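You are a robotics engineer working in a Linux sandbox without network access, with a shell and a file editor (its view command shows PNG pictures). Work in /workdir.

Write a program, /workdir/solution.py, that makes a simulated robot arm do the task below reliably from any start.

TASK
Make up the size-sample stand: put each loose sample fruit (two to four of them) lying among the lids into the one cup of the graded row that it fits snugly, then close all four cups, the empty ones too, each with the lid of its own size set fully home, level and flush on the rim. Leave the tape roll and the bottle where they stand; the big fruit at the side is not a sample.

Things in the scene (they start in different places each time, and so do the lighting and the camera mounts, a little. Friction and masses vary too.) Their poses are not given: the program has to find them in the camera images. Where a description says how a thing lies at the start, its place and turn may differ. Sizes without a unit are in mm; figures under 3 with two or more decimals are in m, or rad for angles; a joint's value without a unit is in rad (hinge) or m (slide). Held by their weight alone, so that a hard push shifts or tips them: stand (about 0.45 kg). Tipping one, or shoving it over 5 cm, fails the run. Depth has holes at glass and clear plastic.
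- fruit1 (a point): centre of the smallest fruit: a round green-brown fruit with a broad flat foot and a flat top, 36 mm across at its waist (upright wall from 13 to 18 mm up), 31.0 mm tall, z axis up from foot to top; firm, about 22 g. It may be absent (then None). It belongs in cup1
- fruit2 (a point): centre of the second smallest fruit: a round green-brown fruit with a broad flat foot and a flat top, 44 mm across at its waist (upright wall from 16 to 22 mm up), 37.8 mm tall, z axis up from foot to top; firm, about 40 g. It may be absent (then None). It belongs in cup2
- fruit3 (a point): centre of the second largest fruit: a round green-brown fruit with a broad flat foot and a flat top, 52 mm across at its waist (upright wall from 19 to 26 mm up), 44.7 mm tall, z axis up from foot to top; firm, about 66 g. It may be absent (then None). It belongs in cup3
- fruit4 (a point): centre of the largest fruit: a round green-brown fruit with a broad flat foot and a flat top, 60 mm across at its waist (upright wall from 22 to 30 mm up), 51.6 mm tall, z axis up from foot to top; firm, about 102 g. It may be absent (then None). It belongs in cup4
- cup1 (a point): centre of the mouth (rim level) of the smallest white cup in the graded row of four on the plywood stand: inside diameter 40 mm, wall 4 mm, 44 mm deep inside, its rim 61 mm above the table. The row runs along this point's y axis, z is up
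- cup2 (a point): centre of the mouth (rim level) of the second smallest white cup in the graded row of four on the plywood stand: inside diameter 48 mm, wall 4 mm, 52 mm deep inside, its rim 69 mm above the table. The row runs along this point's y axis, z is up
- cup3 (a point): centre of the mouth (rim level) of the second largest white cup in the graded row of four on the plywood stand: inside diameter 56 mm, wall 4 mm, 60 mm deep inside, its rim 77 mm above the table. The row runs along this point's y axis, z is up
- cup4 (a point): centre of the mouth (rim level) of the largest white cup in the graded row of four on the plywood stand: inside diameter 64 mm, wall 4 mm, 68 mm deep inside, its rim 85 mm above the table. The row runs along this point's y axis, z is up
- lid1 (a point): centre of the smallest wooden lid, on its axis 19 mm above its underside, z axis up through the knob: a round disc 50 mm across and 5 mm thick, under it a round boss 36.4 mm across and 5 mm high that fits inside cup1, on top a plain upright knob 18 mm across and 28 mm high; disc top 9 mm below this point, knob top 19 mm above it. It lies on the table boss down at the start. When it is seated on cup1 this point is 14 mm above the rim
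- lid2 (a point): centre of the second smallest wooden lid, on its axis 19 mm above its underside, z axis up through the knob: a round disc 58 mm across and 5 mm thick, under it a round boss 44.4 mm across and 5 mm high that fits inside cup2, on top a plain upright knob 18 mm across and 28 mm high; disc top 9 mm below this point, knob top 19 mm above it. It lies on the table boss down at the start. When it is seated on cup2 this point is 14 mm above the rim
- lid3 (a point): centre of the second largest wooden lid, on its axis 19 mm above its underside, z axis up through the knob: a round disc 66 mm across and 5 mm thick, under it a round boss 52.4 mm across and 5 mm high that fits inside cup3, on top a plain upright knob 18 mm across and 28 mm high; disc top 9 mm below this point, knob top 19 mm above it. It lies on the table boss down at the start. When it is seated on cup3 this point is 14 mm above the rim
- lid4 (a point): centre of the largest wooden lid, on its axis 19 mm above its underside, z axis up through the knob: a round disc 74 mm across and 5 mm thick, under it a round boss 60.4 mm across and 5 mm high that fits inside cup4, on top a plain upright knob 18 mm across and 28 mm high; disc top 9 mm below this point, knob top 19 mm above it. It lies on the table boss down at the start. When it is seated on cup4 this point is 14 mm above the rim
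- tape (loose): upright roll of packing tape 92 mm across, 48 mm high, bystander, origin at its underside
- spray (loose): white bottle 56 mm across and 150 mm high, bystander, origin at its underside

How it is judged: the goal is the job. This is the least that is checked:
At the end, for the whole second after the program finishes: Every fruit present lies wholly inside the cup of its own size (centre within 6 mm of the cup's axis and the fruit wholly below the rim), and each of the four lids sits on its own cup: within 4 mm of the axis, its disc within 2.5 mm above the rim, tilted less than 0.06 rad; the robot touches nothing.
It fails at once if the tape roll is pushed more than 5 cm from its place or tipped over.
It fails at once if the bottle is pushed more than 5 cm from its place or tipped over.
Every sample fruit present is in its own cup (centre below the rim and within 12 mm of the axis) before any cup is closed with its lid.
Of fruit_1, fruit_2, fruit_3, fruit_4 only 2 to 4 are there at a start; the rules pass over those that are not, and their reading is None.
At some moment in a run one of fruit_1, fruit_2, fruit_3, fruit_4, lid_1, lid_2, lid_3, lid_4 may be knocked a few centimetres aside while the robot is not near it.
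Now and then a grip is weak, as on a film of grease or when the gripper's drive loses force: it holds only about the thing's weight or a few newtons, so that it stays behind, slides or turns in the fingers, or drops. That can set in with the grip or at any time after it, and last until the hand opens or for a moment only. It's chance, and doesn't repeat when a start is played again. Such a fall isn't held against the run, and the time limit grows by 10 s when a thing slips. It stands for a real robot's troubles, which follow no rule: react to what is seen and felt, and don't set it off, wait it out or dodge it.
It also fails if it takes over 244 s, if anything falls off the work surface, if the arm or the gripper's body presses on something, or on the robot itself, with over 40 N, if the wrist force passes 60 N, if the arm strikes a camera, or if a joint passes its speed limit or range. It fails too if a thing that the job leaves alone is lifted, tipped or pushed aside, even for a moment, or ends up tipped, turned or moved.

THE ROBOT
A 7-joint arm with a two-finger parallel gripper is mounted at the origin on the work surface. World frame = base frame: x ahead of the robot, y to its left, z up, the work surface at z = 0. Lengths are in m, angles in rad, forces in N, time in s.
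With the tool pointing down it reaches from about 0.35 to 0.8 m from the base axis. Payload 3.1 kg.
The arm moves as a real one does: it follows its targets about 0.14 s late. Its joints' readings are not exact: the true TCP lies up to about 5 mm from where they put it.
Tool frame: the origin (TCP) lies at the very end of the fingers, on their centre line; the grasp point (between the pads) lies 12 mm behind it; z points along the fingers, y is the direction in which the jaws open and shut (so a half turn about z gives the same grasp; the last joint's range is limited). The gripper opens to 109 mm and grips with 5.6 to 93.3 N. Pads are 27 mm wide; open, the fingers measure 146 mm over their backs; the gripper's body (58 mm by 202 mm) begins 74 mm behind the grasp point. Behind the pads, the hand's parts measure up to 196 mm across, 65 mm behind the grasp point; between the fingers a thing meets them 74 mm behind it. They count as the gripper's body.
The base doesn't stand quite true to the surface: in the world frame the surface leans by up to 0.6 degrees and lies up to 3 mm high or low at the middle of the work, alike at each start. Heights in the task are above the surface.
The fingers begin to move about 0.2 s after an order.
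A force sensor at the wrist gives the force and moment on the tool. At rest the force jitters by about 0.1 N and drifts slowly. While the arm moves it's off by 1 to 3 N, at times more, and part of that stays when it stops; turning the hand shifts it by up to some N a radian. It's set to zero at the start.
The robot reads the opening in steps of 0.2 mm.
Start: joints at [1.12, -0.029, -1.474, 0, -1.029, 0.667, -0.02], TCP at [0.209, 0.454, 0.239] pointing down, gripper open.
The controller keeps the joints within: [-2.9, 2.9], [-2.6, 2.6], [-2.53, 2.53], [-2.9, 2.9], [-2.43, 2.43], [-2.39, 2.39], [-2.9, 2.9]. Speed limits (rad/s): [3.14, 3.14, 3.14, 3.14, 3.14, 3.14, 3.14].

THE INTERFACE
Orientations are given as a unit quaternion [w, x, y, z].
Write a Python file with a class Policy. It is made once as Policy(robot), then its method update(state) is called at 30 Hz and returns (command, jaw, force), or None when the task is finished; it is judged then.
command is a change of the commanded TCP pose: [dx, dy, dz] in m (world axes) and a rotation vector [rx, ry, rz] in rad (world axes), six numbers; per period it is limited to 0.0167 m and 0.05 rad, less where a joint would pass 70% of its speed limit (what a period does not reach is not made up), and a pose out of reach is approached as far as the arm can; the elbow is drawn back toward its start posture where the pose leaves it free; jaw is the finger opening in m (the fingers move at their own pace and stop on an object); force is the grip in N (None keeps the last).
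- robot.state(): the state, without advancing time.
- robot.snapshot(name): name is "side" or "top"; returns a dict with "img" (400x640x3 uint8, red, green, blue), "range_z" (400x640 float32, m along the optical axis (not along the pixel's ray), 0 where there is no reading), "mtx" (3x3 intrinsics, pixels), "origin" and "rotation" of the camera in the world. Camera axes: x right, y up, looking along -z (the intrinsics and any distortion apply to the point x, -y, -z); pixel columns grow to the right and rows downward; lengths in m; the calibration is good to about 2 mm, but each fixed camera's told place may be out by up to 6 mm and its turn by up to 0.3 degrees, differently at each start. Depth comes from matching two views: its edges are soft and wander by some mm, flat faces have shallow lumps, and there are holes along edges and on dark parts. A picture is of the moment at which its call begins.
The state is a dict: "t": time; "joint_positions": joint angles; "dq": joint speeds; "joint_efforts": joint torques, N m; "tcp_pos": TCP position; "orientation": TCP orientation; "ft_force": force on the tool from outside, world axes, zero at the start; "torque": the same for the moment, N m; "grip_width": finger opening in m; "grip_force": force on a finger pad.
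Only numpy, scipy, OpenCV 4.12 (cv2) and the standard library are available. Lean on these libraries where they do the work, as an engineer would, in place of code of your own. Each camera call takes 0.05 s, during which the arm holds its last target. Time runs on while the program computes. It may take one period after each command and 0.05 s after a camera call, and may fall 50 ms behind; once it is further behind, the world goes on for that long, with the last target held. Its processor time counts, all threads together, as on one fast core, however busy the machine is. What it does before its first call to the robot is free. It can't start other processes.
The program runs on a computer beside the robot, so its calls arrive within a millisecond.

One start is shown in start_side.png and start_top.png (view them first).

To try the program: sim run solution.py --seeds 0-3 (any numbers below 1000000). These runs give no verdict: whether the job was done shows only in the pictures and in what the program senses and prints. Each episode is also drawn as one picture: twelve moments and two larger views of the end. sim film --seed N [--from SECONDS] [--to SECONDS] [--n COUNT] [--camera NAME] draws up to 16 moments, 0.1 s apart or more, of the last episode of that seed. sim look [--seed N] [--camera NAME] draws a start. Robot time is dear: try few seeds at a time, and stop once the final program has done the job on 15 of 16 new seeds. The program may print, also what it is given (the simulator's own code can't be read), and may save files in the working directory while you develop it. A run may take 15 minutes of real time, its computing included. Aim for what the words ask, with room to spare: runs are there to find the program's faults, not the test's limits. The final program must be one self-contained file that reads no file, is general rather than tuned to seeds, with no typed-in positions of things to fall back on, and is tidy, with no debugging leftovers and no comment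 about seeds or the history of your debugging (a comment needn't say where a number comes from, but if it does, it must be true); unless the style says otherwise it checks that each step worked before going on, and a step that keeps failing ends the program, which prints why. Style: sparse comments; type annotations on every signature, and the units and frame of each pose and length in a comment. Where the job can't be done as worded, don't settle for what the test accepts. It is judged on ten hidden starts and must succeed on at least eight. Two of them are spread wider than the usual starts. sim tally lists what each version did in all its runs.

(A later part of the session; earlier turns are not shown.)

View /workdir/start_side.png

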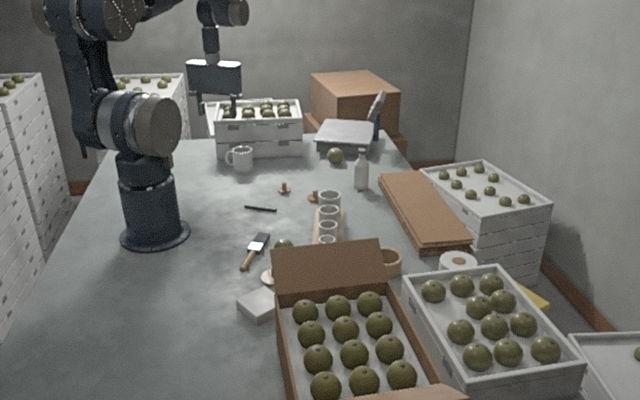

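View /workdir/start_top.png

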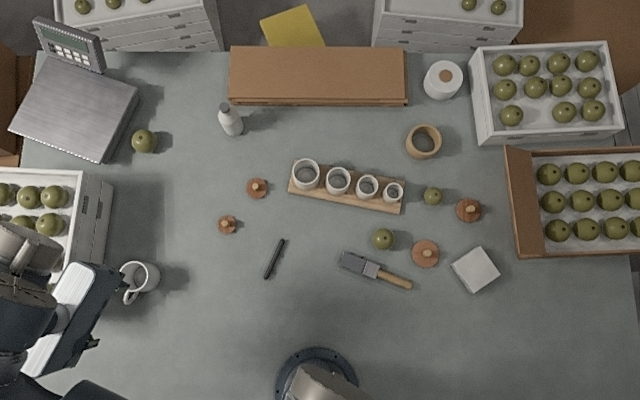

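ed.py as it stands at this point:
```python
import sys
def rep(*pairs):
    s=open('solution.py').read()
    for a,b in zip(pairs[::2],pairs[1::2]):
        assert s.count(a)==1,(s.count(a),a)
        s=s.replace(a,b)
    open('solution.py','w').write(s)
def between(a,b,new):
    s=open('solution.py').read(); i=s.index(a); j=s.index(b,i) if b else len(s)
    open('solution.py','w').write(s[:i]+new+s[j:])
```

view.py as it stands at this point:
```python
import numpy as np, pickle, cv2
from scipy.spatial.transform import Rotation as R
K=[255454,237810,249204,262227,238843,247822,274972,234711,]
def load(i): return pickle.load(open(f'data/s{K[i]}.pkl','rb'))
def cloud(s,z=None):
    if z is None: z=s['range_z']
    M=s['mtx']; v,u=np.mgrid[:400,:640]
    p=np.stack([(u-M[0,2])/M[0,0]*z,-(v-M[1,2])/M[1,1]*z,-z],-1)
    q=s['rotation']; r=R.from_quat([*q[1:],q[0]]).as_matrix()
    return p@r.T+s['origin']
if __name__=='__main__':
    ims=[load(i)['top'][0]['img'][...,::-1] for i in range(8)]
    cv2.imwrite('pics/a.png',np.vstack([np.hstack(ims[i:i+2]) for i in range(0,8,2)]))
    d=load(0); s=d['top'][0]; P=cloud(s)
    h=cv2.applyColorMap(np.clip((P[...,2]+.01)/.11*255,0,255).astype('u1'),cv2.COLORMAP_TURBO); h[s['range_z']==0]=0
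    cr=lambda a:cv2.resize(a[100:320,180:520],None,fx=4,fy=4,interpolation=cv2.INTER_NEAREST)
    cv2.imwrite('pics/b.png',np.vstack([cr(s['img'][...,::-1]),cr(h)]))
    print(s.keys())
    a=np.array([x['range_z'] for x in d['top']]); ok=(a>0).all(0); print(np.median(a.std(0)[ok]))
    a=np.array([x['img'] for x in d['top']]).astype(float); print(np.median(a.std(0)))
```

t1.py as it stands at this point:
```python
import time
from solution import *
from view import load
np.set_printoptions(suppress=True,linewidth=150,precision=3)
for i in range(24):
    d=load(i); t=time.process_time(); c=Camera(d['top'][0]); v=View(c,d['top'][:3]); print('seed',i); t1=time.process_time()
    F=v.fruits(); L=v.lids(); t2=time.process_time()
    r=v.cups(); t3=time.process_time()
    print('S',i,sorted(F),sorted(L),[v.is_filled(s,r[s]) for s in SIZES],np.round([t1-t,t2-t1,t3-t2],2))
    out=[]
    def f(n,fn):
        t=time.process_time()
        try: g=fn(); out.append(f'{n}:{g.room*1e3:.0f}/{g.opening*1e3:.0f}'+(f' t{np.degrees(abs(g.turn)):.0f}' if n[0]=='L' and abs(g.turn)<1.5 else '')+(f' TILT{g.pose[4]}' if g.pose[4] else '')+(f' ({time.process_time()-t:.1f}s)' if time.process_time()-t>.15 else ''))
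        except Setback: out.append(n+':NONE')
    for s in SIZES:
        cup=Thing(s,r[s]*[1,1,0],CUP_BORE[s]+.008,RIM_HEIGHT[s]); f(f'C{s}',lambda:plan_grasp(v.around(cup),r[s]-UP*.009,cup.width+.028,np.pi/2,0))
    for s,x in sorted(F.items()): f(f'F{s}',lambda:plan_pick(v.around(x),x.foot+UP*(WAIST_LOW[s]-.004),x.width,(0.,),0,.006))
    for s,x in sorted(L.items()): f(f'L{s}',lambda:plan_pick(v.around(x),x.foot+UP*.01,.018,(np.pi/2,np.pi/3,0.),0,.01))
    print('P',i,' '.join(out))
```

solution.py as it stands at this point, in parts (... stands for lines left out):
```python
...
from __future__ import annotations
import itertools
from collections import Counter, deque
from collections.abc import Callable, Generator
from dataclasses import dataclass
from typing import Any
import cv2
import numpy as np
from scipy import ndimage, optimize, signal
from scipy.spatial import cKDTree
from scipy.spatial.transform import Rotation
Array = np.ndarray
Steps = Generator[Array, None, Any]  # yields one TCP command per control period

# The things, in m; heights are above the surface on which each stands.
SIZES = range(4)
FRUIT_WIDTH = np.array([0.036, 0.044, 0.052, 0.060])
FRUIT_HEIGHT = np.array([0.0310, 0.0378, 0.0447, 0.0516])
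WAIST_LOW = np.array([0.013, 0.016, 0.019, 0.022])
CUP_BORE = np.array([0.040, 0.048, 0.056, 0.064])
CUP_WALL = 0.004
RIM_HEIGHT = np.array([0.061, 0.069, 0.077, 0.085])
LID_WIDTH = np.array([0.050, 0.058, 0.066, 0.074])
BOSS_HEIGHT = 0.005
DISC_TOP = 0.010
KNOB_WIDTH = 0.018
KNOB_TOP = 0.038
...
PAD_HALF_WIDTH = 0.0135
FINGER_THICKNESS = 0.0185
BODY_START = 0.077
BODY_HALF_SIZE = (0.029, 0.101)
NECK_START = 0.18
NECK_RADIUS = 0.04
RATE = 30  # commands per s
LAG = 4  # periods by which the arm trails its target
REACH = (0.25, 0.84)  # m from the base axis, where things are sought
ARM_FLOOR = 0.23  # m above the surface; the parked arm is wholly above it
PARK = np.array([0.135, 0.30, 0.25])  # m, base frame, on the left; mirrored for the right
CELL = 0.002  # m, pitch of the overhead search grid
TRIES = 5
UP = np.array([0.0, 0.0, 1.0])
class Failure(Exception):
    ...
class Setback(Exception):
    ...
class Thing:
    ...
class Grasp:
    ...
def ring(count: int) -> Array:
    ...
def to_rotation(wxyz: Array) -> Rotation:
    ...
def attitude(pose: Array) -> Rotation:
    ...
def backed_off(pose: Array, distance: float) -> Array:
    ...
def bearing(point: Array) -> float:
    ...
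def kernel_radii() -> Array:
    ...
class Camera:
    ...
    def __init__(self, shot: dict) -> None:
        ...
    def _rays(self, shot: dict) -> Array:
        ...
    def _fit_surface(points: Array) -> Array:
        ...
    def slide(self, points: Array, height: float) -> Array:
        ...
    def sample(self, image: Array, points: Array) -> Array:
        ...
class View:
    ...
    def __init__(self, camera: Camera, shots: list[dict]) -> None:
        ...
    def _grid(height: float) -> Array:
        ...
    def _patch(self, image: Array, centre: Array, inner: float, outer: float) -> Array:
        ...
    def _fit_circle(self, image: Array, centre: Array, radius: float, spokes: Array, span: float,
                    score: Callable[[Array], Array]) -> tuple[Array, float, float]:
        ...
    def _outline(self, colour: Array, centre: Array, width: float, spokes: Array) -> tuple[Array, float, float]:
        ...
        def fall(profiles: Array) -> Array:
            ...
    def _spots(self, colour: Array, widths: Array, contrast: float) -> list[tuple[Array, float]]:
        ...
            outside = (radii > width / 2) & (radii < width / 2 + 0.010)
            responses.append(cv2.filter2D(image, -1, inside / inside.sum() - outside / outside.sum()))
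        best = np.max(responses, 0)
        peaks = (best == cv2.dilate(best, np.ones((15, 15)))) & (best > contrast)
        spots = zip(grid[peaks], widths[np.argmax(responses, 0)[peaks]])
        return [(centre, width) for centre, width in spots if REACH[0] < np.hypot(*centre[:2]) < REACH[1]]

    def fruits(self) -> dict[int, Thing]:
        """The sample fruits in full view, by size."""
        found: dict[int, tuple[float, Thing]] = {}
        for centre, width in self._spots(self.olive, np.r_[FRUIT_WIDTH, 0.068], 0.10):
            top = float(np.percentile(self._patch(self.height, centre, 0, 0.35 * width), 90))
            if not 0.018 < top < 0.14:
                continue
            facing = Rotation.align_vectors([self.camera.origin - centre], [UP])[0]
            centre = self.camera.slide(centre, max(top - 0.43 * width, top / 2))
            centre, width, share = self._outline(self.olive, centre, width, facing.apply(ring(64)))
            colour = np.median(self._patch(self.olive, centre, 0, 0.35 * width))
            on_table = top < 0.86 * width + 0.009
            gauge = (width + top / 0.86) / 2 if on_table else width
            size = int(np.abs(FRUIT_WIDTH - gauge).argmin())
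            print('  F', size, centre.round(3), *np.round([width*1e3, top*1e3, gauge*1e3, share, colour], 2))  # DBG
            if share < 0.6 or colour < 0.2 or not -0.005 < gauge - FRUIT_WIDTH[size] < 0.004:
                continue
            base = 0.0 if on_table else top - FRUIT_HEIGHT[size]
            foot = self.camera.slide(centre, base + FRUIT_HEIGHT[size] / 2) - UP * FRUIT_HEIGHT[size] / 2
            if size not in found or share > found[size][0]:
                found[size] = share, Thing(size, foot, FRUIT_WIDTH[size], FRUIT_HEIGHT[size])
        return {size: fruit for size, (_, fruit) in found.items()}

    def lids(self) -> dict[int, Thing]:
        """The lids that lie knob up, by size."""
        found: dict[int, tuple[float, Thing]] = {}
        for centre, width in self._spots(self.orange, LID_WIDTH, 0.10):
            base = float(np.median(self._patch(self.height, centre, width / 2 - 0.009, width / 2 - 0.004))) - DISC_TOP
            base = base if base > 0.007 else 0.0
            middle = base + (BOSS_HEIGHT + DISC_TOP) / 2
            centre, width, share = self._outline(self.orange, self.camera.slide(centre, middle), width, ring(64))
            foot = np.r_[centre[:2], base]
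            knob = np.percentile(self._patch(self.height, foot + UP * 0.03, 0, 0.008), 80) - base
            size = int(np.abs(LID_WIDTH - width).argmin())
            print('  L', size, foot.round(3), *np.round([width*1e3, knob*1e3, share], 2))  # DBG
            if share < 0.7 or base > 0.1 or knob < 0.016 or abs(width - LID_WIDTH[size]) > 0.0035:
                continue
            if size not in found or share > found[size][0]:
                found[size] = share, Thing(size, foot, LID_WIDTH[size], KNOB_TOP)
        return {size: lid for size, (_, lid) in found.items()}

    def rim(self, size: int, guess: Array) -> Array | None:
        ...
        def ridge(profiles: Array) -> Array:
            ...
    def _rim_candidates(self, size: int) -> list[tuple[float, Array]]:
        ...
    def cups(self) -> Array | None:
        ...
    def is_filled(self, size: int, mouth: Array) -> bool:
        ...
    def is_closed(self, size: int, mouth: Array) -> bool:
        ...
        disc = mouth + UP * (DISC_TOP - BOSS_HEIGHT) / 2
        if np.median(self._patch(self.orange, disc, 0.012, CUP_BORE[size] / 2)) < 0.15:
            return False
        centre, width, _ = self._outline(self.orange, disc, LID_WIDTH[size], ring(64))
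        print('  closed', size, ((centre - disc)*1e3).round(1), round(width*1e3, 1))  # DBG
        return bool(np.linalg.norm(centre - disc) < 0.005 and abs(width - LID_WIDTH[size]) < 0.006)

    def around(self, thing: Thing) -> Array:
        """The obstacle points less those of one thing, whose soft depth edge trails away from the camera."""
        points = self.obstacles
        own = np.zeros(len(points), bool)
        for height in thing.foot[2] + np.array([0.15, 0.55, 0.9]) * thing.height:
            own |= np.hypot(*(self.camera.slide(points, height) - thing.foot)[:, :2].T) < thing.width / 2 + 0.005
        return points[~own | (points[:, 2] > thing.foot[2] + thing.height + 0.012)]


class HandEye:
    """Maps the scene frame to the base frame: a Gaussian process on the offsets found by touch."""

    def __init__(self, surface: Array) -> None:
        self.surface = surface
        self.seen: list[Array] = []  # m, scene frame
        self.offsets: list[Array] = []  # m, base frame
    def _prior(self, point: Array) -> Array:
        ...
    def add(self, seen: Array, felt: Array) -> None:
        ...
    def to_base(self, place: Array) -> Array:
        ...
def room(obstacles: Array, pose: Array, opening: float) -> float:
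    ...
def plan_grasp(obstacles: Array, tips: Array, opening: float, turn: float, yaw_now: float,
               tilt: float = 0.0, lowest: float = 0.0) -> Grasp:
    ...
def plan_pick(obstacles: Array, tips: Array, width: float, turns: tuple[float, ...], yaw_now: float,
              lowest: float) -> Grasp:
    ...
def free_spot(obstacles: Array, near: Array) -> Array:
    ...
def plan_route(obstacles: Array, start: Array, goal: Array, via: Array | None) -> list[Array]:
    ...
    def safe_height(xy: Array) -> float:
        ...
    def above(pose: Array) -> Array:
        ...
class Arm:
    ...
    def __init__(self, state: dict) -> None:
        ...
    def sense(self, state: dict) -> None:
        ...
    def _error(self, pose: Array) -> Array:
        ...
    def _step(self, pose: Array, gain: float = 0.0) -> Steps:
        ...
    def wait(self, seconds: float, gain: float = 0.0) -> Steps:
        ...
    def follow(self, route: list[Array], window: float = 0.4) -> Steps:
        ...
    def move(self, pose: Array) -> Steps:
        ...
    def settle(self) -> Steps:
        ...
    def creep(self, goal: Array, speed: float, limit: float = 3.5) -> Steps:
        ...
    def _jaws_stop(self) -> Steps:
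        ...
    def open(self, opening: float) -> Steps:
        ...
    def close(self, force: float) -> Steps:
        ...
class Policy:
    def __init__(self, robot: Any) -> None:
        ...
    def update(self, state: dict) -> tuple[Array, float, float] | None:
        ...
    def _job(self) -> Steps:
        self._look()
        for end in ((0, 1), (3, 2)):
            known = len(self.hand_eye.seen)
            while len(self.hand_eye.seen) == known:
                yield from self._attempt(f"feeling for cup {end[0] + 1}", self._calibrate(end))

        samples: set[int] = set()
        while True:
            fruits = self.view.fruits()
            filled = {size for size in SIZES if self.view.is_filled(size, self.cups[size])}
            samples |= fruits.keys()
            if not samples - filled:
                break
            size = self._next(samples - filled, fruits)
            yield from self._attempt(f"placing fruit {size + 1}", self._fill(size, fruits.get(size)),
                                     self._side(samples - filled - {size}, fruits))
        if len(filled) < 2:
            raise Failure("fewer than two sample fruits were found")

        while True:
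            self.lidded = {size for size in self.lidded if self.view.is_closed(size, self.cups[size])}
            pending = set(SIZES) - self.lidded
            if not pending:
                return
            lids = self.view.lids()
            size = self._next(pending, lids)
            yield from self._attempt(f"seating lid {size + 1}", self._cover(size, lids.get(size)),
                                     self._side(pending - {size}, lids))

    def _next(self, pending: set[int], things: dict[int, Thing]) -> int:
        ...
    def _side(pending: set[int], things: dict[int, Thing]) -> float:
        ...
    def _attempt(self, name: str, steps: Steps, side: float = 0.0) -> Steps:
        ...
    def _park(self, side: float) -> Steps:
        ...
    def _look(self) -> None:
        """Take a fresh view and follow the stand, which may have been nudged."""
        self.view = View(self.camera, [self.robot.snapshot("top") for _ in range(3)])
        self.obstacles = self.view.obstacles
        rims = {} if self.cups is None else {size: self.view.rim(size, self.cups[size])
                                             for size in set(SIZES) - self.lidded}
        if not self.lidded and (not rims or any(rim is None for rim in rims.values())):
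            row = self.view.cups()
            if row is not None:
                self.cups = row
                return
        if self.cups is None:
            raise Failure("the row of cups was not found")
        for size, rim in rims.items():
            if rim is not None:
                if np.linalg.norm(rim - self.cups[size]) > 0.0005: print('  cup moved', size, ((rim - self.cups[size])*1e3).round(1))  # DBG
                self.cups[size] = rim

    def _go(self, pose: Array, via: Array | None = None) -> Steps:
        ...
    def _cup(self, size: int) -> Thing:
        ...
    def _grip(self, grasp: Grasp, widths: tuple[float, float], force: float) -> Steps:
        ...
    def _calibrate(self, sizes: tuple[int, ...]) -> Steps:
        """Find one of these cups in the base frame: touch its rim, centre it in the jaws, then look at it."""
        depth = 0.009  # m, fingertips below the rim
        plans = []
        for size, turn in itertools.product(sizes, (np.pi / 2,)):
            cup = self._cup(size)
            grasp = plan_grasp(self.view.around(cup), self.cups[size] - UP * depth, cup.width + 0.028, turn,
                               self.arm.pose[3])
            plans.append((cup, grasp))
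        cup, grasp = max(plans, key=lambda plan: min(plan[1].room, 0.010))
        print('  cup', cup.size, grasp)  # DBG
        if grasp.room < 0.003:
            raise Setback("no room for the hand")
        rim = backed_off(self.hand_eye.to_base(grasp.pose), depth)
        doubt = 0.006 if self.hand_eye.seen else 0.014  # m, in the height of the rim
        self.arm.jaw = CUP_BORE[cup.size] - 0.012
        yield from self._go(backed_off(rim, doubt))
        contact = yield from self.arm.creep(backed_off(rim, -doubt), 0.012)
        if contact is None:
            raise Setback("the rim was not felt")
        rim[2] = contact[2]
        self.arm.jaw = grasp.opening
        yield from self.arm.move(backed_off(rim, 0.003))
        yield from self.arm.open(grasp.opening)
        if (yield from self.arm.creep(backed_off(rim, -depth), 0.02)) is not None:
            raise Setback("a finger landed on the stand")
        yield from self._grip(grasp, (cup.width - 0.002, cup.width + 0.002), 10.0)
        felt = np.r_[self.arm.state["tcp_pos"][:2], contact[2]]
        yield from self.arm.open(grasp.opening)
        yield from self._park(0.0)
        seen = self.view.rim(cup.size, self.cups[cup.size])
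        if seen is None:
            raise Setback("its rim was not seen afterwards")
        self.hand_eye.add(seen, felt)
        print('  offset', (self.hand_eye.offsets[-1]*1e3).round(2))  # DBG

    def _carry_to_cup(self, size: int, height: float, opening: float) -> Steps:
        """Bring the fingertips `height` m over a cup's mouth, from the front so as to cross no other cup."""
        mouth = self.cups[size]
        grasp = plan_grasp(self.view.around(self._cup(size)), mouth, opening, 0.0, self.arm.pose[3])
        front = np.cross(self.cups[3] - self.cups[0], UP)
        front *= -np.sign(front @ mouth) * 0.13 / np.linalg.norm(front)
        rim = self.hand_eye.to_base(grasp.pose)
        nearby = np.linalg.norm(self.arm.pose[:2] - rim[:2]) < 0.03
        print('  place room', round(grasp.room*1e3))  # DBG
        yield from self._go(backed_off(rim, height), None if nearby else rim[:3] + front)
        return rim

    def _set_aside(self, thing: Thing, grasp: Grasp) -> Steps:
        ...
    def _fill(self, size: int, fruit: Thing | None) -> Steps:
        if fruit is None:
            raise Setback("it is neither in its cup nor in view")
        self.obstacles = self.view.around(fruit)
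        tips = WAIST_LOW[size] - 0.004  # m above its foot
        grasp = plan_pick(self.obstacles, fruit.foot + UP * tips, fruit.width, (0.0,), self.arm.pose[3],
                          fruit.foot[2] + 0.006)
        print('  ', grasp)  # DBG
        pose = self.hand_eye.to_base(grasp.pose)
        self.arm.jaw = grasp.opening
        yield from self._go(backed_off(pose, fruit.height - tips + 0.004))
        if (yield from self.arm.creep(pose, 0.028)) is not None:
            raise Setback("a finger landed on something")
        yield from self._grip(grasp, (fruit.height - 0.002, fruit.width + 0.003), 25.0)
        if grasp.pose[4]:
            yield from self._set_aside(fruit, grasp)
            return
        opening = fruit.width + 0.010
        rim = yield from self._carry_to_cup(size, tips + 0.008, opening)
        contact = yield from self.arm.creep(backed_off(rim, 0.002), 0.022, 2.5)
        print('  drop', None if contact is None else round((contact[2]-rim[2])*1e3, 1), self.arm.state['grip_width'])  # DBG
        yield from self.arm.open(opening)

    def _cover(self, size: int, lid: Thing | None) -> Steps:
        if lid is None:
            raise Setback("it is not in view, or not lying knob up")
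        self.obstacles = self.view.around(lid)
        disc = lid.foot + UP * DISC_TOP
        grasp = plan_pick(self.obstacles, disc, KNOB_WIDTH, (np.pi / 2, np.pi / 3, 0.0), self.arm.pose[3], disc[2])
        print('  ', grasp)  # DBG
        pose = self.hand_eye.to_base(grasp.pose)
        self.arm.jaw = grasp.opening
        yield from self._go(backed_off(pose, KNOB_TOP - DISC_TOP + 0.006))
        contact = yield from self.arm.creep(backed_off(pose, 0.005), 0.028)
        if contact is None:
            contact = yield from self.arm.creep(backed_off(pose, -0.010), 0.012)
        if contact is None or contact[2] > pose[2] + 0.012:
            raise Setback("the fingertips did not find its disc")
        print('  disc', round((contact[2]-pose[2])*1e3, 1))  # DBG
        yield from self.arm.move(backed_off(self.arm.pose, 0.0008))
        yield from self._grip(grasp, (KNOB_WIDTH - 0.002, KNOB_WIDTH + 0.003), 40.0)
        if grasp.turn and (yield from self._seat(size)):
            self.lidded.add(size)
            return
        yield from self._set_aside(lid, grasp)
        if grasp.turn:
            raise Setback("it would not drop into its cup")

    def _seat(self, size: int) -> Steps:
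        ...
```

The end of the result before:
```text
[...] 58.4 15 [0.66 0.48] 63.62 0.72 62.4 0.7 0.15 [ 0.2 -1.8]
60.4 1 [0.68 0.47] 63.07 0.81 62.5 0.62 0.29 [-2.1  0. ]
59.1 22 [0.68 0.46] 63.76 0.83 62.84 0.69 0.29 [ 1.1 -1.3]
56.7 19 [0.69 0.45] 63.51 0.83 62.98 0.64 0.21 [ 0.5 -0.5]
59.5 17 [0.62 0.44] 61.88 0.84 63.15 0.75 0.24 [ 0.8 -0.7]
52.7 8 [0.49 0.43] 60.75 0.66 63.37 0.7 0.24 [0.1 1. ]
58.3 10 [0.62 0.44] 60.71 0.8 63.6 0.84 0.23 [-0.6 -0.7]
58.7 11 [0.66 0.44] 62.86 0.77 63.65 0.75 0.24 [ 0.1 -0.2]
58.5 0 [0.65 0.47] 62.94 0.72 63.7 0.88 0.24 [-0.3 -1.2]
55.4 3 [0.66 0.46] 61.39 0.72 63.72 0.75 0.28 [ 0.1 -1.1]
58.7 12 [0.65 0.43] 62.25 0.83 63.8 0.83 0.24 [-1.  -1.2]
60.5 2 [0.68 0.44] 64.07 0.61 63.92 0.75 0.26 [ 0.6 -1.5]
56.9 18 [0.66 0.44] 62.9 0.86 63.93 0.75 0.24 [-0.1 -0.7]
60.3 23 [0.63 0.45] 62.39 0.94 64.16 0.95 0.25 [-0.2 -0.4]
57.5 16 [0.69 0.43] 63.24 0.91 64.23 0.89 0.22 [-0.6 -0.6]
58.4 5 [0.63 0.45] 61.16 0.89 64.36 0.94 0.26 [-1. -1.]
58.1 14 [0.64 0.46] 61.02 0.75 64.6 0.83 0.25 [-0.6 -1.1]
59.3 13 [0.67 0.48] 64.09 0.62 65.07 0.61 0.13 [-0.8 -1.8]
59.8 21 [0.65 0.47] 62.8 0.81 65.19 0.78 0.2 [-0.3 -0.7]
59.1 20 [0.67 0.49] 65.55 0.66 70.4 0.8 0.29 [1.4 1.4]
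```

```bash
cd /workdir; cat > e1.py <<'E'
from ed import *
between('    def fruits(self)','    def lids(self)','''    def _round_fruits(self, cups: Array) -> list[tuple[float, float, Array]]:
        """Width (m), height of the foot (m) and centre of each fruit on the surface or on the stand."""
        found = []
        for centre, width in self._spots(self.olive, np.r_[FRUIT_WIDTH, 0.068], 0.05):
            top = float(np.percentile(self._patch(self.height, centre, 0, 0.35 * width), 90)) + 0.001
            centre = self.camera.slide(centre, max(top - FRUIT_ASPECT * width / 2, top / 2))
            to_cups = np.hypot(*(cups - centre)[:, :2].T)
            beside = 0.02 < top < 0.075 and np.all(to_cups > (CUP_BORE + width) / 2)
            if not beside and not np.any((to_cups < 0.025) & (top > RIM_HEIGHT + 0.003)):
                continue
            facing = Rotation.align_vectors([self.camera.origin - centre], [UP])[0]
            centre, width, share = self._outline(self.olive, centre, width, facing.apply(ring(64)))
            width += 0.0035  # the colour fades on the dark limb
            base = top - FRUIT_ASPECT * width
            if base < 0.011:
                width, base = (width + top / FRUIT_ASPECT) / 2, 0.0
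            colour = np.median(self._patch(self.olive, centre, 0, 0.35 * width))
            print('  F', centre.round(3), *np.round([width*1e3, base*1e3, share, colour], 2)) if 0 else 0  # DBG
            if share > 0.55 and colour > 0.12 and width > FRUIT_WIDTH[0] - 0.005:
                found.append((width, base, centre))
        return sorted(found, key=lambda fruit: fruit[0])

    def fruits(self, cups: Array) -> dict[int, Thing]:
        """The sample fruits that lie loose, by size."""
        seen = self._round_fruits(cups)
        if seen and seen[-1][0] > FRUIT_WIDTH[3] + 0.0025:
            seen.pop()  # the big fruit
        found = {}
        for width, base, centre in sorted(seen, key=lambda fruit: -np.abs(FRUIT_WIDTH - fruit[0]).min()):
            size = int(np.abs(FRUIT_WIDTH - width).argmin())
            if width < FRUIT_WIDTH[3] + 0.005:
                foot = self.camera.slide(centre, base + FRUIT_HEIGHT[size] / 2) - UP * FRUIT_HEIGHT[size] / 2
                found[size] = Thing(size, foot, FRUIT_WIDTH[size], FRUIT_HEIGHT[size])
        return found

''')
between('    def around(self','class HandEye','''
def without(points: Array, thing: Thing, camera: Camera) -> Array:
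    """Scene-frame points (m) less those of one thing, whose soft depth edge trails away from the camera."""
    own = np.zeros(len(points), bool)
    for height in thing.foot[2] + np.array([0.15, 0.55, 0.9]) * thing.height:
        own |= np.hypot(*(camera.slide(points, height) - thing.foot)[:, :2].T) < thing.width / 2 + 0.005
    return points[~own | (points[:, 2] > thing.foot[2] + thing.height + 0.012)]


''')
rep('WAIST_LOW =','FRUIT_ASPECT = 0.86  # height over width\nWAIST_LOW =',
"if share < 0.7 or base","if share < 0.55 or base",
"LID_WIDTH[size]) > 0.0035","LID_WIDTH[size]) > 0.004",
"knob*1e3, share], 2))  # DBG","knob*1e3, share], 2)) if 0 else 0  # DBG",
"for end in ((0, 1), (3, 2)):","for end in ((3, 2), (0, 1)):",
"fruits = self.view.fruits()","fruits = self.view.fruits(self.cups)",
"""        self.obstacles = self.view.obstacles
        rims =""","""        self._track_cups()
        self.obstacles = self._surroundings()

    def _surroundings(self, skip: int | None = None) -> Array:
        \"\"\"Obstacle points (m, scene frame), the cups' blurred ones replaced by their rims, but for cup `skip`.\"\"\"
        points = self.view.obstacles
        for size in SIZES:
            points = without(points, self._cup(size), self.camera)
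        if skip is not None:
            points = points[np.hypot(*(points - self.cups[skip])[:, :2].T) > LID_WIDTH[skip] / 2]
        return np.vstack([points] + [self.cups[size] + ring(120) * LID_WIDTH[size] / 2
                                     for size in SIZES if size != skip])

    def _track_cups(self) -> None:
        rims =""",
"""        \"\"\"Take a fresh view and follow the stand, which may have been nudged.\"\"\"
""","",
"""        for size, turn in itertools.product(sizes, (np.pi / 2,)):
            cup = self._cup(size)
            grasp = plan_grasp(self.view.around(cup), self.cups[size] - UP * depth, cup.width + 0.028, turn,
                               self.arm.pose[3])
            plans.append((cup, grasp))
        cup, grasp = max(plans, key=lambda plan: min(plan[1].room, 0.010))
""","""        doubt = 0.006 if self.hand_eye.seen else 0.016  # m, how far off the cup may be
        for size in sizes:
            cup = self._cup(size)
            plans.append((cup, plan_grasp(self._surroundings(size), self.cups[size] - UP * depth,
                                          cup.width + 2 * doubt + 0.004, np.pi / 2, self.arm.pose[3])))
        cup, grasp = max(plans, key=lambda plan: min(plan[1].room, doubt))
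""",
"        doubt = 0.006 if self.hand_eye.seen else 0.014  # m, in the height of the rim\n","",
"plan_grasp(self.view.around(self._cup(size)), mouth","plan_grasp(self._surroundings(size), mouth",
"self.view.around(fruit)","without(self.obstacles, fruit, self.camera)",
"self.view.around(lid)","without(self.obstacles, lid, self.camera)",
)
E
python3 e1.py; cat > t1.py <<'E'
import time
from solution import *
from view import load
np.set_printoptions(suppress=True,linewidth=150,precision=3)
class Rb:
    def __init__(s,d): s.d=d; s.i=0
    def state(s): return s.d['state']
    def snapshot(s,n): s.i+=1; return s.d[n][s.i%4]
for i in range(24):
    P=Policy(Rb(load(i))); P._look(); v=P.view; r=P.cups
    F=v.fruits(r); L=v.lids()
    out=[]
    def f(n,fn):
        try: g=fn(); out.append(f'{n}:{g.room*1e3:.0f}/{g.opening*1e3:.0f}'+(f' t{np.degrees(abs(g.turn)):.0f}' if n[0]=='L' and abs(g.turn)<1.5 else '')+(f' TILT{g.pose[4]}' if g.pose[4] else ''))
        except Setback: out.append(n+':NONE')
    for s in (0,3): f(f'C{s}',lambda:plan_grasp(P._surroundings(s),r[s]-UP*.009,CUP_BORE[s]+.008+(.036 if s else .016),np.pi/2,0))
    for s,x in sorted(F.items()): f(f'F{s}',lambda:plan_pick(without(P.obstacles,x,P.camera),x.foot+UP*(WAIST_LOW[s]-.004),x.width,(0.,),0,.006))
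    for s,x in sorted(L.items()): f(f'L{s}',lambda:plan_pick(without(P.obstacles,x,P.camera),x.foot+UP*.01,.018,(np.pi/2,np.pi/3,0.),0,.01))
    print('P',i,' '.join(out))
E
OMP_NUM_THREADS=1 python3 t1.py; sim run solution.py --seeds 0
```

```text
P 0 C0:6/64 C3:10/108 F0:24/62 F1:32/70 F2:59/78 F3:10/86 TILT0.25 L0:11/44 L1:19/44 L2:20/44 t60 L3:31/44
P 1 C0:6/64 C3:6/108 F0:23/62 TILT-0.65 F1:14/70 F3:108/86 L0:30/44 L1:25/44 L2:14/44 t0 L3:25/44
P 2 C0:3/64 C3:15/108 F0:25/62 F2:15/78 F3:25/86 L0:21/44 t0 TILT-0.25 L1:23/44 L2:21/44 L3:25/44
P 3 C0:6/64 C3:1/108 F0:47/62 F1:34/70 F2:18/78 F3:26/86 L0:28/44 L1:21/44 L2:28/44 L3:25/44 t0
P 4 C0:-0/64 C3:15/108 F0:51/62 F1:23/70 TILT0.25 F2:30/78 F3:29/86 L0:17/44 L1:26/44 L2:34/44 L3:42/44
P 5 C0:-1/64 C3:14/108 F0:27/62 F1:25/70 F2:88/78 F3:15/86 TILT-0.45 L0:22/44 t0 L1:26/44 L2:29/44 L3:29/44
P 6 C0:6/64 C3:2/108 F0:9/62 F1:24/70 F2:27/78 F3:27/86 L0:26/44 t0 TILT-0.45 L1:21/44 L2:26/44 L3:17/44
P 7 C0:1/64 C3:15/108 F0:26/62 F1:23/70 F2:22/78 F3:54/86 L0:26/44 L1:22/44 L2:41/44 L3:45/44
P 8 C0:0/64 C3:-6/108 F1:24/70 F2:11/78 TILT-0.45 L0:26/44 L1:25/44 L2:32/44 L3:23/44
P 9 C0:5/64 C3:8/108 F0:32/62 F2:10/78 F3:22/86 L0:43/44 L1:31/44 L2:31/44 L3:24/44
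P 10 C0:1/64 C3:13/108 F0:29/62 F1:30/70 TILT0.25 F2:28/78 L0:31/44 L1:18/44 L2:31/44 L3:11/44
P 11 C0:3/64 C3:14/108 F1:43/70 F2:33/78 L0:38/44 L1:67/44 L2:27/44 t0 TILT0.25 L3:54/44
P 12 C0:-0/64 C3:13/108 F1:31/70 F2:15/78 TILT-0.25 F3:27/86 L0:30/44 L1:42/44 L2:30/44 L3:58/44
P 13 C0:1/64 C3:15/108 F0:47/62 F2:28/78 F3:50/86 L0:38/44 L1:42/44 L2:23/44 L3:28/44 t0
P 14 C0:8/64 C3:8/108 F0:48/62 F1:25/70 F2:25/78 F3:33/86 L0:20/44 L1:19/44 L2:8/44 t0 TILT-0.25 L3:23/44 t60
P 15 C0:4/64 C3:13/108 F0:37/62 F1:12/70 F2:47/78 F3:28/86 L0:52/44 L1:19/44 t0 TILT0.25 L2:20/44 L3:20/44 t0 TILT0.25
P 16 C0:4/64 C3:12/108 F0:39/62 F1:39/70 F2:46/78 F3:24/86 L0:18/44 L1:25/44 t0 TILT0.25 L2:29/44 L3:23/44
P 17 C0:3/64 C3:15/108 F0:26/62 F1:30/70 F2:18/78 F3:31/86 L0:28/44 L1:36/44 L2:26/44 L3:38/44
P 18 C0:-1/64 C3:14/108 F0:61/62 F1:55/70 F2:29/78 TILT-0.25 F3:61/86 L0:27/44 L1:28/44 t0 L2:31/44 L3:27/44
P 19 C0:1/64 C3:15/108 F0:26/62 F1:26/70 F2:72/78 F3:26/86 L0:17/44 L1:26/44 L2:10/44 t60 L3:13/44 t60
P 20 C0:6/64 C3:2/108 F0:29/62 F2:28/78 L0:23/44 L1:44/44 L2:17/44 t0 L3:25/44
P 21 C0:4/64 C3:15/108 F0:16/62 TILT-0.45 F3:26/86 L0:15/44 t0 TILT0.25 L1:33/44 L2:11/44 L3:24/44
P 22 C0:6/64 C3:8/108 F0:77/62 F1:14/70 F2:28/78 F3:61/86 L0:25/44 t0 L1:50/44 L2:29/44 L3:26/44
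P 23 C0:2/64 C3:15/108 F1:29/70 F2:61/78 L0:26/44 L1:30/44 L2:15/44 L3:26/44 t0 TILT0.25
seed 0: ran (46.38 s, 1.54 s of it while the program computed)
  peaks (forces smoothed over 0.04 s; joint_speed as a share of its limit): {'wrist_N': 17.01, 'joint_speed': 0.58}
  printed:
    0.1 feeling for cup 4
      cup 3 Grasp(pose=array([ 0.61709041, -0.01255554,  0.076     ,  2.07405155,  0.        ]), turn=-1.5707963267948966, opening=np.float64(0.10800000000000001), room=np.float64(0.010033172430736316))
      first grip 72.1 [-4.9 -1.6 -0.1]
      before [ 2.5 -1.5 -0.4]
      grip 72.1 [ 2.6 -1.7 -0.2] 10.0 [-0.2  0.3  0.8  0.3 -0.3  0. ]
      cup moved 0 [-0.6  3.   0. ]
      cup moved 1 [1.2 2.6 0. ]
      cup moved 2 [3.1 2.1 0. ]
      cup moved 3 [5.3 1.9 0. ]
      offset [-5.1  -2.26 -3.85]
    13.6 feeling for cup 1
      cup 0 Grasp(pose=array([ 0.5697413 , -0.24506083,  0.052     , -0.92980359,  0.        ]), turn=-1.5707963267948966, opening=np.float64(0.064), room=np.float64(0.004558760279995444))
    At 18 s, feeling for cup 1: a finger landed on the stand.
    19.6 feeling for cup 1
      cup 0 Grasp(pose=array([ 0.57924811, -0.24026939,  0.052     , -2.48759063,  0.        ]), turn=1.5707963267948966, opening=np.float64(0.064), room=np.float64(0.005946246261200711))
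    At 24 s, feeling for cup 1: a finger landed on the stand.
    25.8 feeling for cup 1
      cup 0 Grasp(pose=array([ 0.58808302, -0.25374287,  0.052     , -2.50173696,  0.        ]), turn=1.5707963267948966, opening=np.float64(0.064), room=np.float64(0.007461591886358214))
    At 30 s, feeling for cup 1: a finger landed on the stand.
    32.0 feeling for cup 1
      cup 0 Grasp(pose=array([ 0.59713955, -0.26778361,  0.052     , -2.38505456,  0.        ]), turn=1.5707963267948966, opening=np.float64(0.064), room=np.float64(0.006581505169385464))
    At 36 s, feeling for cup 1: a finger landed on the stand.
    38.1 feeling for cup 1
      cup 0 Grasp(pose=array([ 0.60760329, -0.28033944,  0.052     , -2.3957772 ,  0.        ]), turn=1.5707963267948966, opening=np.float64(0.064), room=np.float64(0.006903543536479711))
    At 43 s, feeling for cup 1: a finger landed on the stand.
    Stopped after 45 s: feeling for cup 1 failed 5 times, last because a finger landed on the stand.
seed 0 drawn, picture: /workdir/pics/film_26_0.png
1 run
```

```bash
cd /workdir; sim film --seed 0 --from 15.5 --to 18.5 --n 4 --camera side; cat > v5.py <<'E'
from view import *
log,sn=pickle.load(open('data/p2.pkl','rb'))
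cv2.imwrite('pics/a.png',cv2.resize(sn[3][2]['img'][110:230,310:430,::-1],None,fx=8,fy=8,interpolation=cv2.INTER_CUBIC))
E
python3 v5.py
```

View /workdir/pics/a.png

```text
picture: /workdir/pics/part_0_0.png
```

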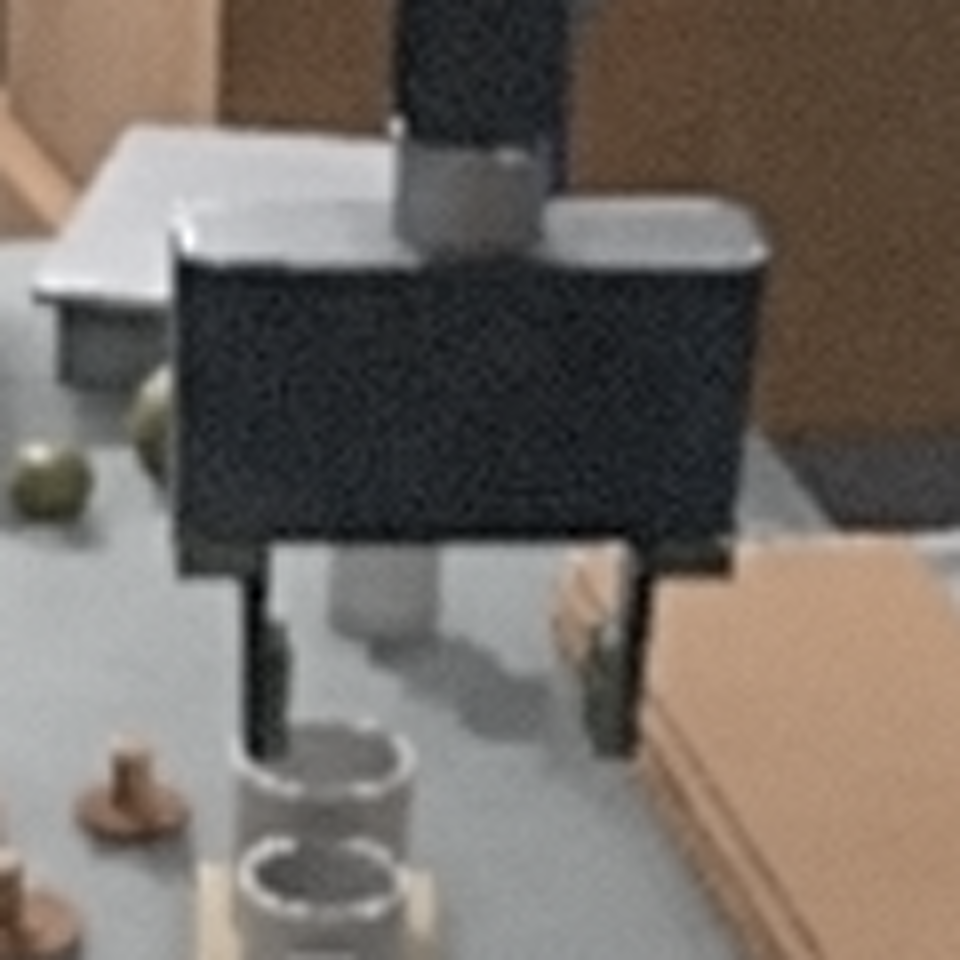

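```bash
cd /workdir; sim film --seed 0 --from 15.5 --to 18.8 --n 12 --camera side; python3 -c "
import cv2; print(cv2.imread('pics/part_0_0.png').shape)"; ls pics
```

View /workdir/pics/film_26_0.png

```text
picture: /workdir/pics/part_1_0.png
(900, 1200, 3)
a.png
b.png
film_26_0.png
film_9_0.png
part_0_0.png
part_1_0.png
```

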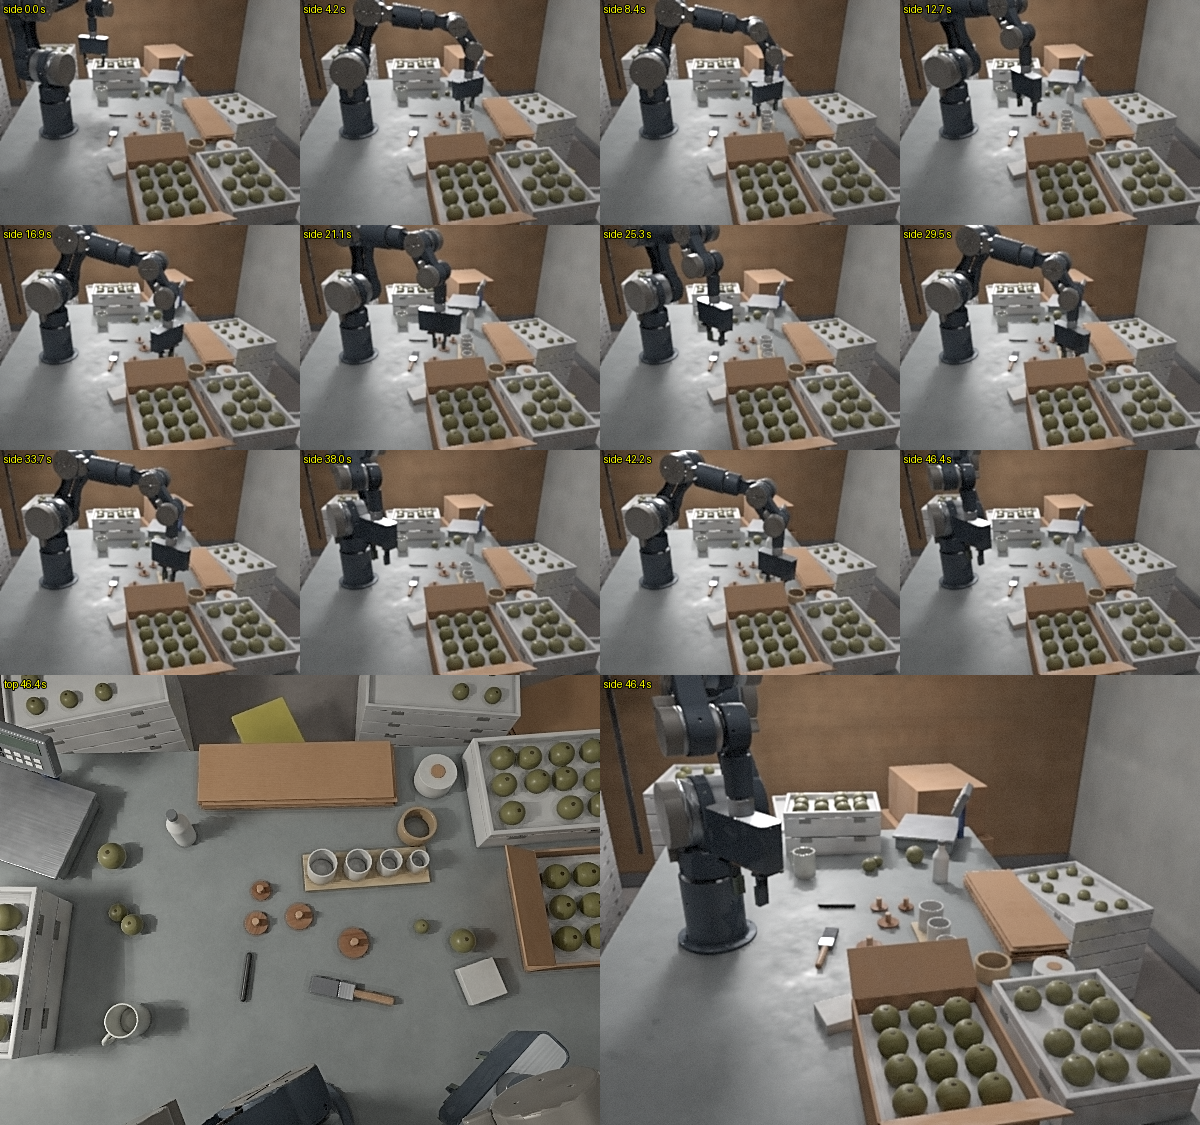

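```bash
cd /workdir; cat > rec.txt <<'E'


import pickle, os
_P=Policy
class Policy(_P):
    def __init__(s,robot):
        s.log=[]; s.looks=[]; s.key=int(robot.snapshot('top')['origin'][0]*1e6); print('KEY',s.key)
        super().__init__(robot)
    def _look(s):
        r=s.robot; shots=[]
        class W:
            def snapshot(_,n): shots.append(r.snapshot(n)); return shots[-1]
        s.robot=W(); super()._look(); s.robot=r; s.looks.append((s.arm.state['t'],shots,s.cups.copy()))
    def update(s,st):
        o=super().update(st); s.log.append((st,s.arm.pose,s.arm.jaw))
        if st['t']>STOP: o=None
        if o is None: pickle.dump((s.log,s.looks),open(f'/workdir/data/r{s.key}.pkl','wb'))
        return o
E
(cat solution.py rec.txt; echo STOP=19) > dbg.py; sim run dbg.py --seeds 0 | tail -4; cat > lg.py <<'E'
import pickle,sys,numpy as np
np.set_printoptions(suppress=True,precision=1,linewidth=170)
log,looks=pickle.load(open(f'data/r{sys.argv[1]}.pkl','rb'))
for st,p,j in log[::int(sys.argv[4])]:
    if float(sys.argv[2])<st['t']<float(sys.argv[3]): print(f"{st['t']:.2f}",st['tcp_pos']*1e3,(p[:3]-st['tcp_pos'])*1e3,f"{p[3]:.2f} jaw {j*1e3:.0f} w {st['grip_width']*1e3:.1f} g {st['grip_force']:.1f}",st['ft_force'],st['torque']*10)
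E
python3 lg.py 255454 15.3 19 2
```

```text
      cup 0 Grasp(pose=array([ 0.56973087, -0.24480296,  0.052     , -0.92942822,  0.        ]), turn=-1.5707963267948966, opening=np.float64(0.064), room=np.float64(0.004506014910022857))
    At 18 s, feeling for cup 1: a finger landed on the stand.
seed 0 drawn, picture: /workdir/pics/film_27_0.png
1 run
15.31 [ 540.7 -247.6  109.9] [ 23.4   0.5 -18.3] -0.93 jaw 28 w 28.1 g 0.0 [ 4.8 -7.4 -0.5] [-3.  -3.7  0.7]
15.38 [ 553.2 -245.2   98.7] [ 11.3  -1.8 -17.4] -0.93 jaw 28 w 28.1 g 0.0 [ 6.2 -8.2  0.2] [-2.9 -3.6  0.8]
15.44 [ 558.  -243.7   87.4] [  6.5  -3.4 -14.3] -0.93 jaw 28 w 28.1 g 0.0 [ 4.5 -7.7 -0. ] [-2.8 -2.2  0.8]
15.51 [ 559.3 -243.2   77.2] [ 5.2 -3.8 -9. ] -0.93 jaw 28 w 28.1 g 0.0 [ 3.3 -8.  -1.4] [-2.8 -1.4  0.8]
15.57 [ 560.1 -244.    70.1] [ 4.4 -3.  -3.8] -0.93 jaw 28 w 28.1 g 0.0 [ 2.4 -8.9 -1.2] [-3.5 -0.7  0.9]
15.64 [ 561.6 -244.6   66.4] [ 2.9 -2.5 -0.4] -0.93 jaw 28 w 28.1 g 0.0 [ 3.4 -8.4 -1.2] [-3.2 -1.2  0.8]
15.71 [ 562.9 -245.3   65.2] [ 1.5 -1.8  0.7] -0.93 jaw 28 w 28.1 g 0.0 [ 3.3 -7.9 -0.4] [-3.1 -1.   0.8]
15.78 [ 564.1 -246.2   65.6] [ 0.4 -0.8  0.4] -0.93 jaw 28 w 28.1 g 0.0 [ 2.8 -8.1 -0.4] [-3.2 -0.8  0.8]
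15.84 [ 565.  -246.8   65.8] [-0.5 -0.2  0.1] -0.93 jaw 28 w 28.1 g 0.0 [ 3.2 -8.1 -0.1] [-3.3 -1.1  0.9]
15.91 [ 564.6 -246.8   65.5] [-0.1 -0.2  0.1] -0.93 jaw 28 w 28.1 g 0.0 [ 2.6 -7.8 -0.6] [-3.2 -0.5  0.7]
15.97 [ 564.6 -246.9   65.4] [-0.2 -0.1 -0.7] -0.93 jaw 28 w 28.1 g 0.0 [ 2.5 -7.7 -0.5] [-3.1 -0.6  0.9]
16.04 [ 565.2 -247.2   65.7] [-0.7  0.2 -1.7] -0.93 jaw 28 w 28.1 g 0.0 [ 3.  -8.5  0.1] [-3.3 -0.8  0.9]
16.11 [ 565.3 -247.3   65.6] [-0.9  0.3 -2.3] -0.93 jaw 28 w 28.1 g 0.0 [ 2.8 -8.3 -0.1] [-3.2 -0.7  0.8]
16.18 [ 565.3 -247.3   64.9] [-0.8  0.2 -2.4] -0.93 jaw 28 w 28.1 g 0.0 [ 2.8 -8.2  0.1] [-3.3 -0.9  0.9]
16.24 [ 565.  -247.1   63.7] [-0.5  0.1 -2. ] -0.93 jaw 28 w 28.1 g 0.0 [ 3.  -8.3 -0. ] [-3.1 -0.8  0.8]
16.31 [ 564.4 -247.1   62.3] [ 0.   0.  -1.4] -0.93 jaw 28 w 28.1 g 0.0 [ 2.7 -8.6 -0.1] [-3.2 -0.8  0.8]
16.38 [ 564.1 -247.    61.1] [ 0.4 -0.  -1. ] -0.93 jaw 28 w 28.1 g 0.0 [ 2.5 -8.6 -0.5] [-3.2 -0.6  0.9]
16.44 [ 564.1 -247.    60.3] [0.  0.  0.3] -0.93 jaw 28 w 28.1 g 3.5 [ 1.8 -8.4  5.8] [-2.2 -0.   1. ]
16.51 [ 564.1 -247.    60.3] [-0.   0.   0.3] -0.93 jaw 28 w 28.1 g 3.3 [ 1.1 -7.6  6.4] [-1.4  2.   1.2]
16.57 [ 564.1 -247.    60.3] [-0.   0.   0.3] -0.93 jaw 28 w 28.1 g 3.4 [ 1.1 -7.2  6.8] [0.1 2.  1.3]
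16.64 [ 564.1 -247.    60.2] [-0.   0.   0.4] -0.93 jaw 64 w 28.1 g 4.1 [ 0.8 -7.3  8.2] [-0.2  2.6  1.2]
16.71 [ 564.1 -247.    60.2] [0.1 0.  1.1] -0.93 jaw 64 w 28.1 g 4.4 [ 1.  -7.2  8.8] [0.1 2.8 1.3]
16.77 [ 564.1 -247.    60.2] [ 0.3 -0.   2.3] -0.93 jaw 64 w 28.1 g 4.4 [ 0.8 -7.3  8.6] [-0.1  2.7  1.2]
16.84 [ 564.1 -247.    60.2] [ 0.4 -0.   3. ] -0.93 jaw 64 w 28.1 g 4.3 [ 0.9 -7.3  8.4] [-0.   2.6  1.3]
16.91 [ 563.9 -248.1   60.4] [0.6 1.  2.9] -0.93 jaw 64 w 34.7 g 2.4 [  1.3 -10.4   4.7] [-6.6  2.3  0.7]
16.98 [ 564.2 -248.2   60.5] [0.2 1.2 2.8] -0.93 jaw 64 w 46.6 g 0.8 [ 2.3 -9.8  1.6] [-6.2  0.   0.6]
17.04 [ 564.  -247.5   60.4] [0.5 0.4 2.9] -0.93 jaw 64 w 58.6 g 0.0 [ 2.9 -8.   0.1] [-2.7 -1.   0.8]
17.11 [ 563.4 -247.5   60.4] [1.1 0.5 2.9] -0.93 jaw 64 w 62.6 g 0.0 [ 2.6 -8.2  0. ] [-3.2 -0.6  0.8]
17.18 [ 563.5 -247.5   60.9] [1.  0.5 2.4] -0.93 jaw 64 w 63.6 g 0.0 [ 2.8 -8.2 -0.1] [-3.2 -0.7  0.9]
17.24 [ 563.9 -247.5   61.5] [0.6 0.5 1.8] -0.93 jaw 64 w 64.0 g 0.0 [ 3.1 -8.2 -0. ] [-3.1 -0.9  0.9]
17.31 [ 564.  -247.7   61.9] [0.5 0.7 0.8] -0.93 jaw 64 w 64.0 g 0.0 [ 2.6 -8.5 -0.2] [-3.5 -0.7  1. ]
17.38 [ 564.1 -247.5   62.1] [ 0.4  0.5 -0.7] -0.93 jaw 64 w 64.0 g 0.0 [ 3.  -8.3 -0.3] [-3.2 -0.9  0.8]
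17.44 [ 564.1 -247.4   62. ] [ 0.3  0.4 -1.9] -0.93 jaw 64 w 64.0 g 0.0 [ 2.9 -8.4 -0.3] [-3.3 -0.8  0.8]
17.51 [ 564.  -247.3   62. ] [ 0.4  0.3 -3.1] -0.93 jaw 64 w 64.0 g 0.0 [ 2.7 -8.6 -0.4] [-3.2 -0.6  0.8]
17.57 [ 564.4 -247.3   61.9] [ 0.1  0.3 -4.3] -0.93 jaw 64 w 64.0 g 0.0 [ 2.5 -8.1 -0.1] [-3.2 -0.7  0.9]
17.64 [ 564.9 -247.6   60.9] [-0.4  0.6 -4.6] -0.93 jaw 64 w 64.0 g 0.0 [ 3.3 -8.3  0. ] [-3.3 -1.   0.8]
17.71 [ 564.8 -247.5   59. ] [0.  0.  0.3] -0.93 jaw 64 w 64.0 g 6.1 [ 1.2 -9.   9.9] [-3.5 -2.7  0.6]
17.77 [ 565.  -247.5   58.8] [-0.1  0.   0.5] -0.93 jaw 64 w 64.0 g 7.7 [ 0.1 -7.5 13.4] [0.2 2.1 1.5]
17.84 [ 565.  -247.5   58.8] [-0.2  0.   0.5] -0.93 jaw 64 w 64.0 g 7.3 [ 0.  -7.  12.5] [1.2 2.2 1.7]
17.91 [ 565.  -247.5   58.8] [-0.2  0.   0.5] -0.93 jaw 64 w 64.0 g 6.5 [-0.2 -7.5 10.6] [-0.2  3.   1.5]
17.98 [ 565.  -247.5   58.8] [-0.1  0.   1.4] -0.93 jaw 64 w 64.0 g 6.2 [ 0.1 -7.2 10.2] [0.2 2.8 1.7]
18.04 [ 565.  -247.5   58.9] [-0.1  0.   5. ] -0.93 jaw 64 w 64.0 g 5.9 [ 0.3 -7.6  9.3] [-0.3  2.6  1.5]
18.11 [ 564.9 -247.5   58.9] [-0.1  0.  12.3] -0.93 jaw 64 w 64.0 g 4.6 [ 1.6 -8.   6. ] [-1.7  0.5  1.2]
18.18 [ 564.5 -247.2   59.6] [ 0.3 -0.3 22.3] -0.93 jaw 64 w 64.0 g 0.1 [ 4.8 -8.7 -1.6] [-3.6 -3.1  0.7]
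18.24 [ 561.6 -245.8   63.5] [ 2.  -1.8 30.6] -0.93 jaw 64 w 64.0 g 0.0 [ 1.4 -8.2 -3.1] [-2.7  0.1  0.9]
18.31 [ 561.3 -245.8   72.9] [-3.5 -2.6 33.1] -0.93 jaw 64 w 64.0 g 0.0 [ 2.3 -8.2 -1.6] [-3.  -0.2  0.9]
18.38 [ 563.3 -246.7   86.4] [-18.4  -3.2  30.2] -0.93 jaw 64 w 64.0 g 0.0 [ 4.4 -8.   0.4] [-3.5 -1.8  0.9]
18.44 [ 562.1 -247.4  100.4] [-37.6  -5.1  25.6] -0.93 jaw 64 w 64.0 g 0.0 [ 4.9 -7.2  0.6] [-2.8 -3.3  0.8]
18.51 [ 553.5 -248.7  112.6] [-54.   -6.7  22. ] -0.93 jaw 64 w 64.0 g 0.0 [ 6.3 -7.9  0.4] [-3.1 -4.2  0.9]
18.57 [ 535.9 -250.5  122.8] [-62.9  -8.2  20.3] -0.93 jaw 64 w 64.0 g 0.0 [ 4.4 -7.3  0.6] [-2.8 -2.9  1. ]
18.64 [ 512.7 -253.3  132. ] [-66.2  -8.6  19.5] -0.93 jaw 64 w 64.0 g 0.0 [ 3.4 -7.2 -0.5] [-3.  -1.8  0.9]
18.71 [ 487.  -256.8  141.5] [-67.   -8.4  18.4] -0.93 jaw 64 w 64.0 g 0.0 [ 3.5 -7.6  0.1] [-3.2 -0.8  0.7]
18.77 [ 460.9 -260.5  151. ] [-67.5  -8.   17.2] -0.93 jaw 64 w 64.0 g 0.0 [ 3.3 -8.4  1. ] [-3.1 -0.9  0.8]
18.84 [ 434.6 -264.1  160. ] [-67.7  -7.6  16.6] -0.93 jaw 64 w 64.0 g 0.0 [ 2.3 -7.  -0.5] [-3.3 -0.8  0.8]
18.91 [ 408.  -267.5  168.7] [-67.6  -7.4  16.3] -0.93 jaw 64 w 64.0 g 0.0 [ 3.4 -8.2 -0.2] [-3.2 -0.7  0.8]
18.98 [ 381.4 -270.9  177.3] [-67.6  -7.3  16.1] -0.93 jaw 64 w 64.0 g 0.0 [ 2.4 -8.3 -0.9] [-3.1 -0.5  0.8]
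```

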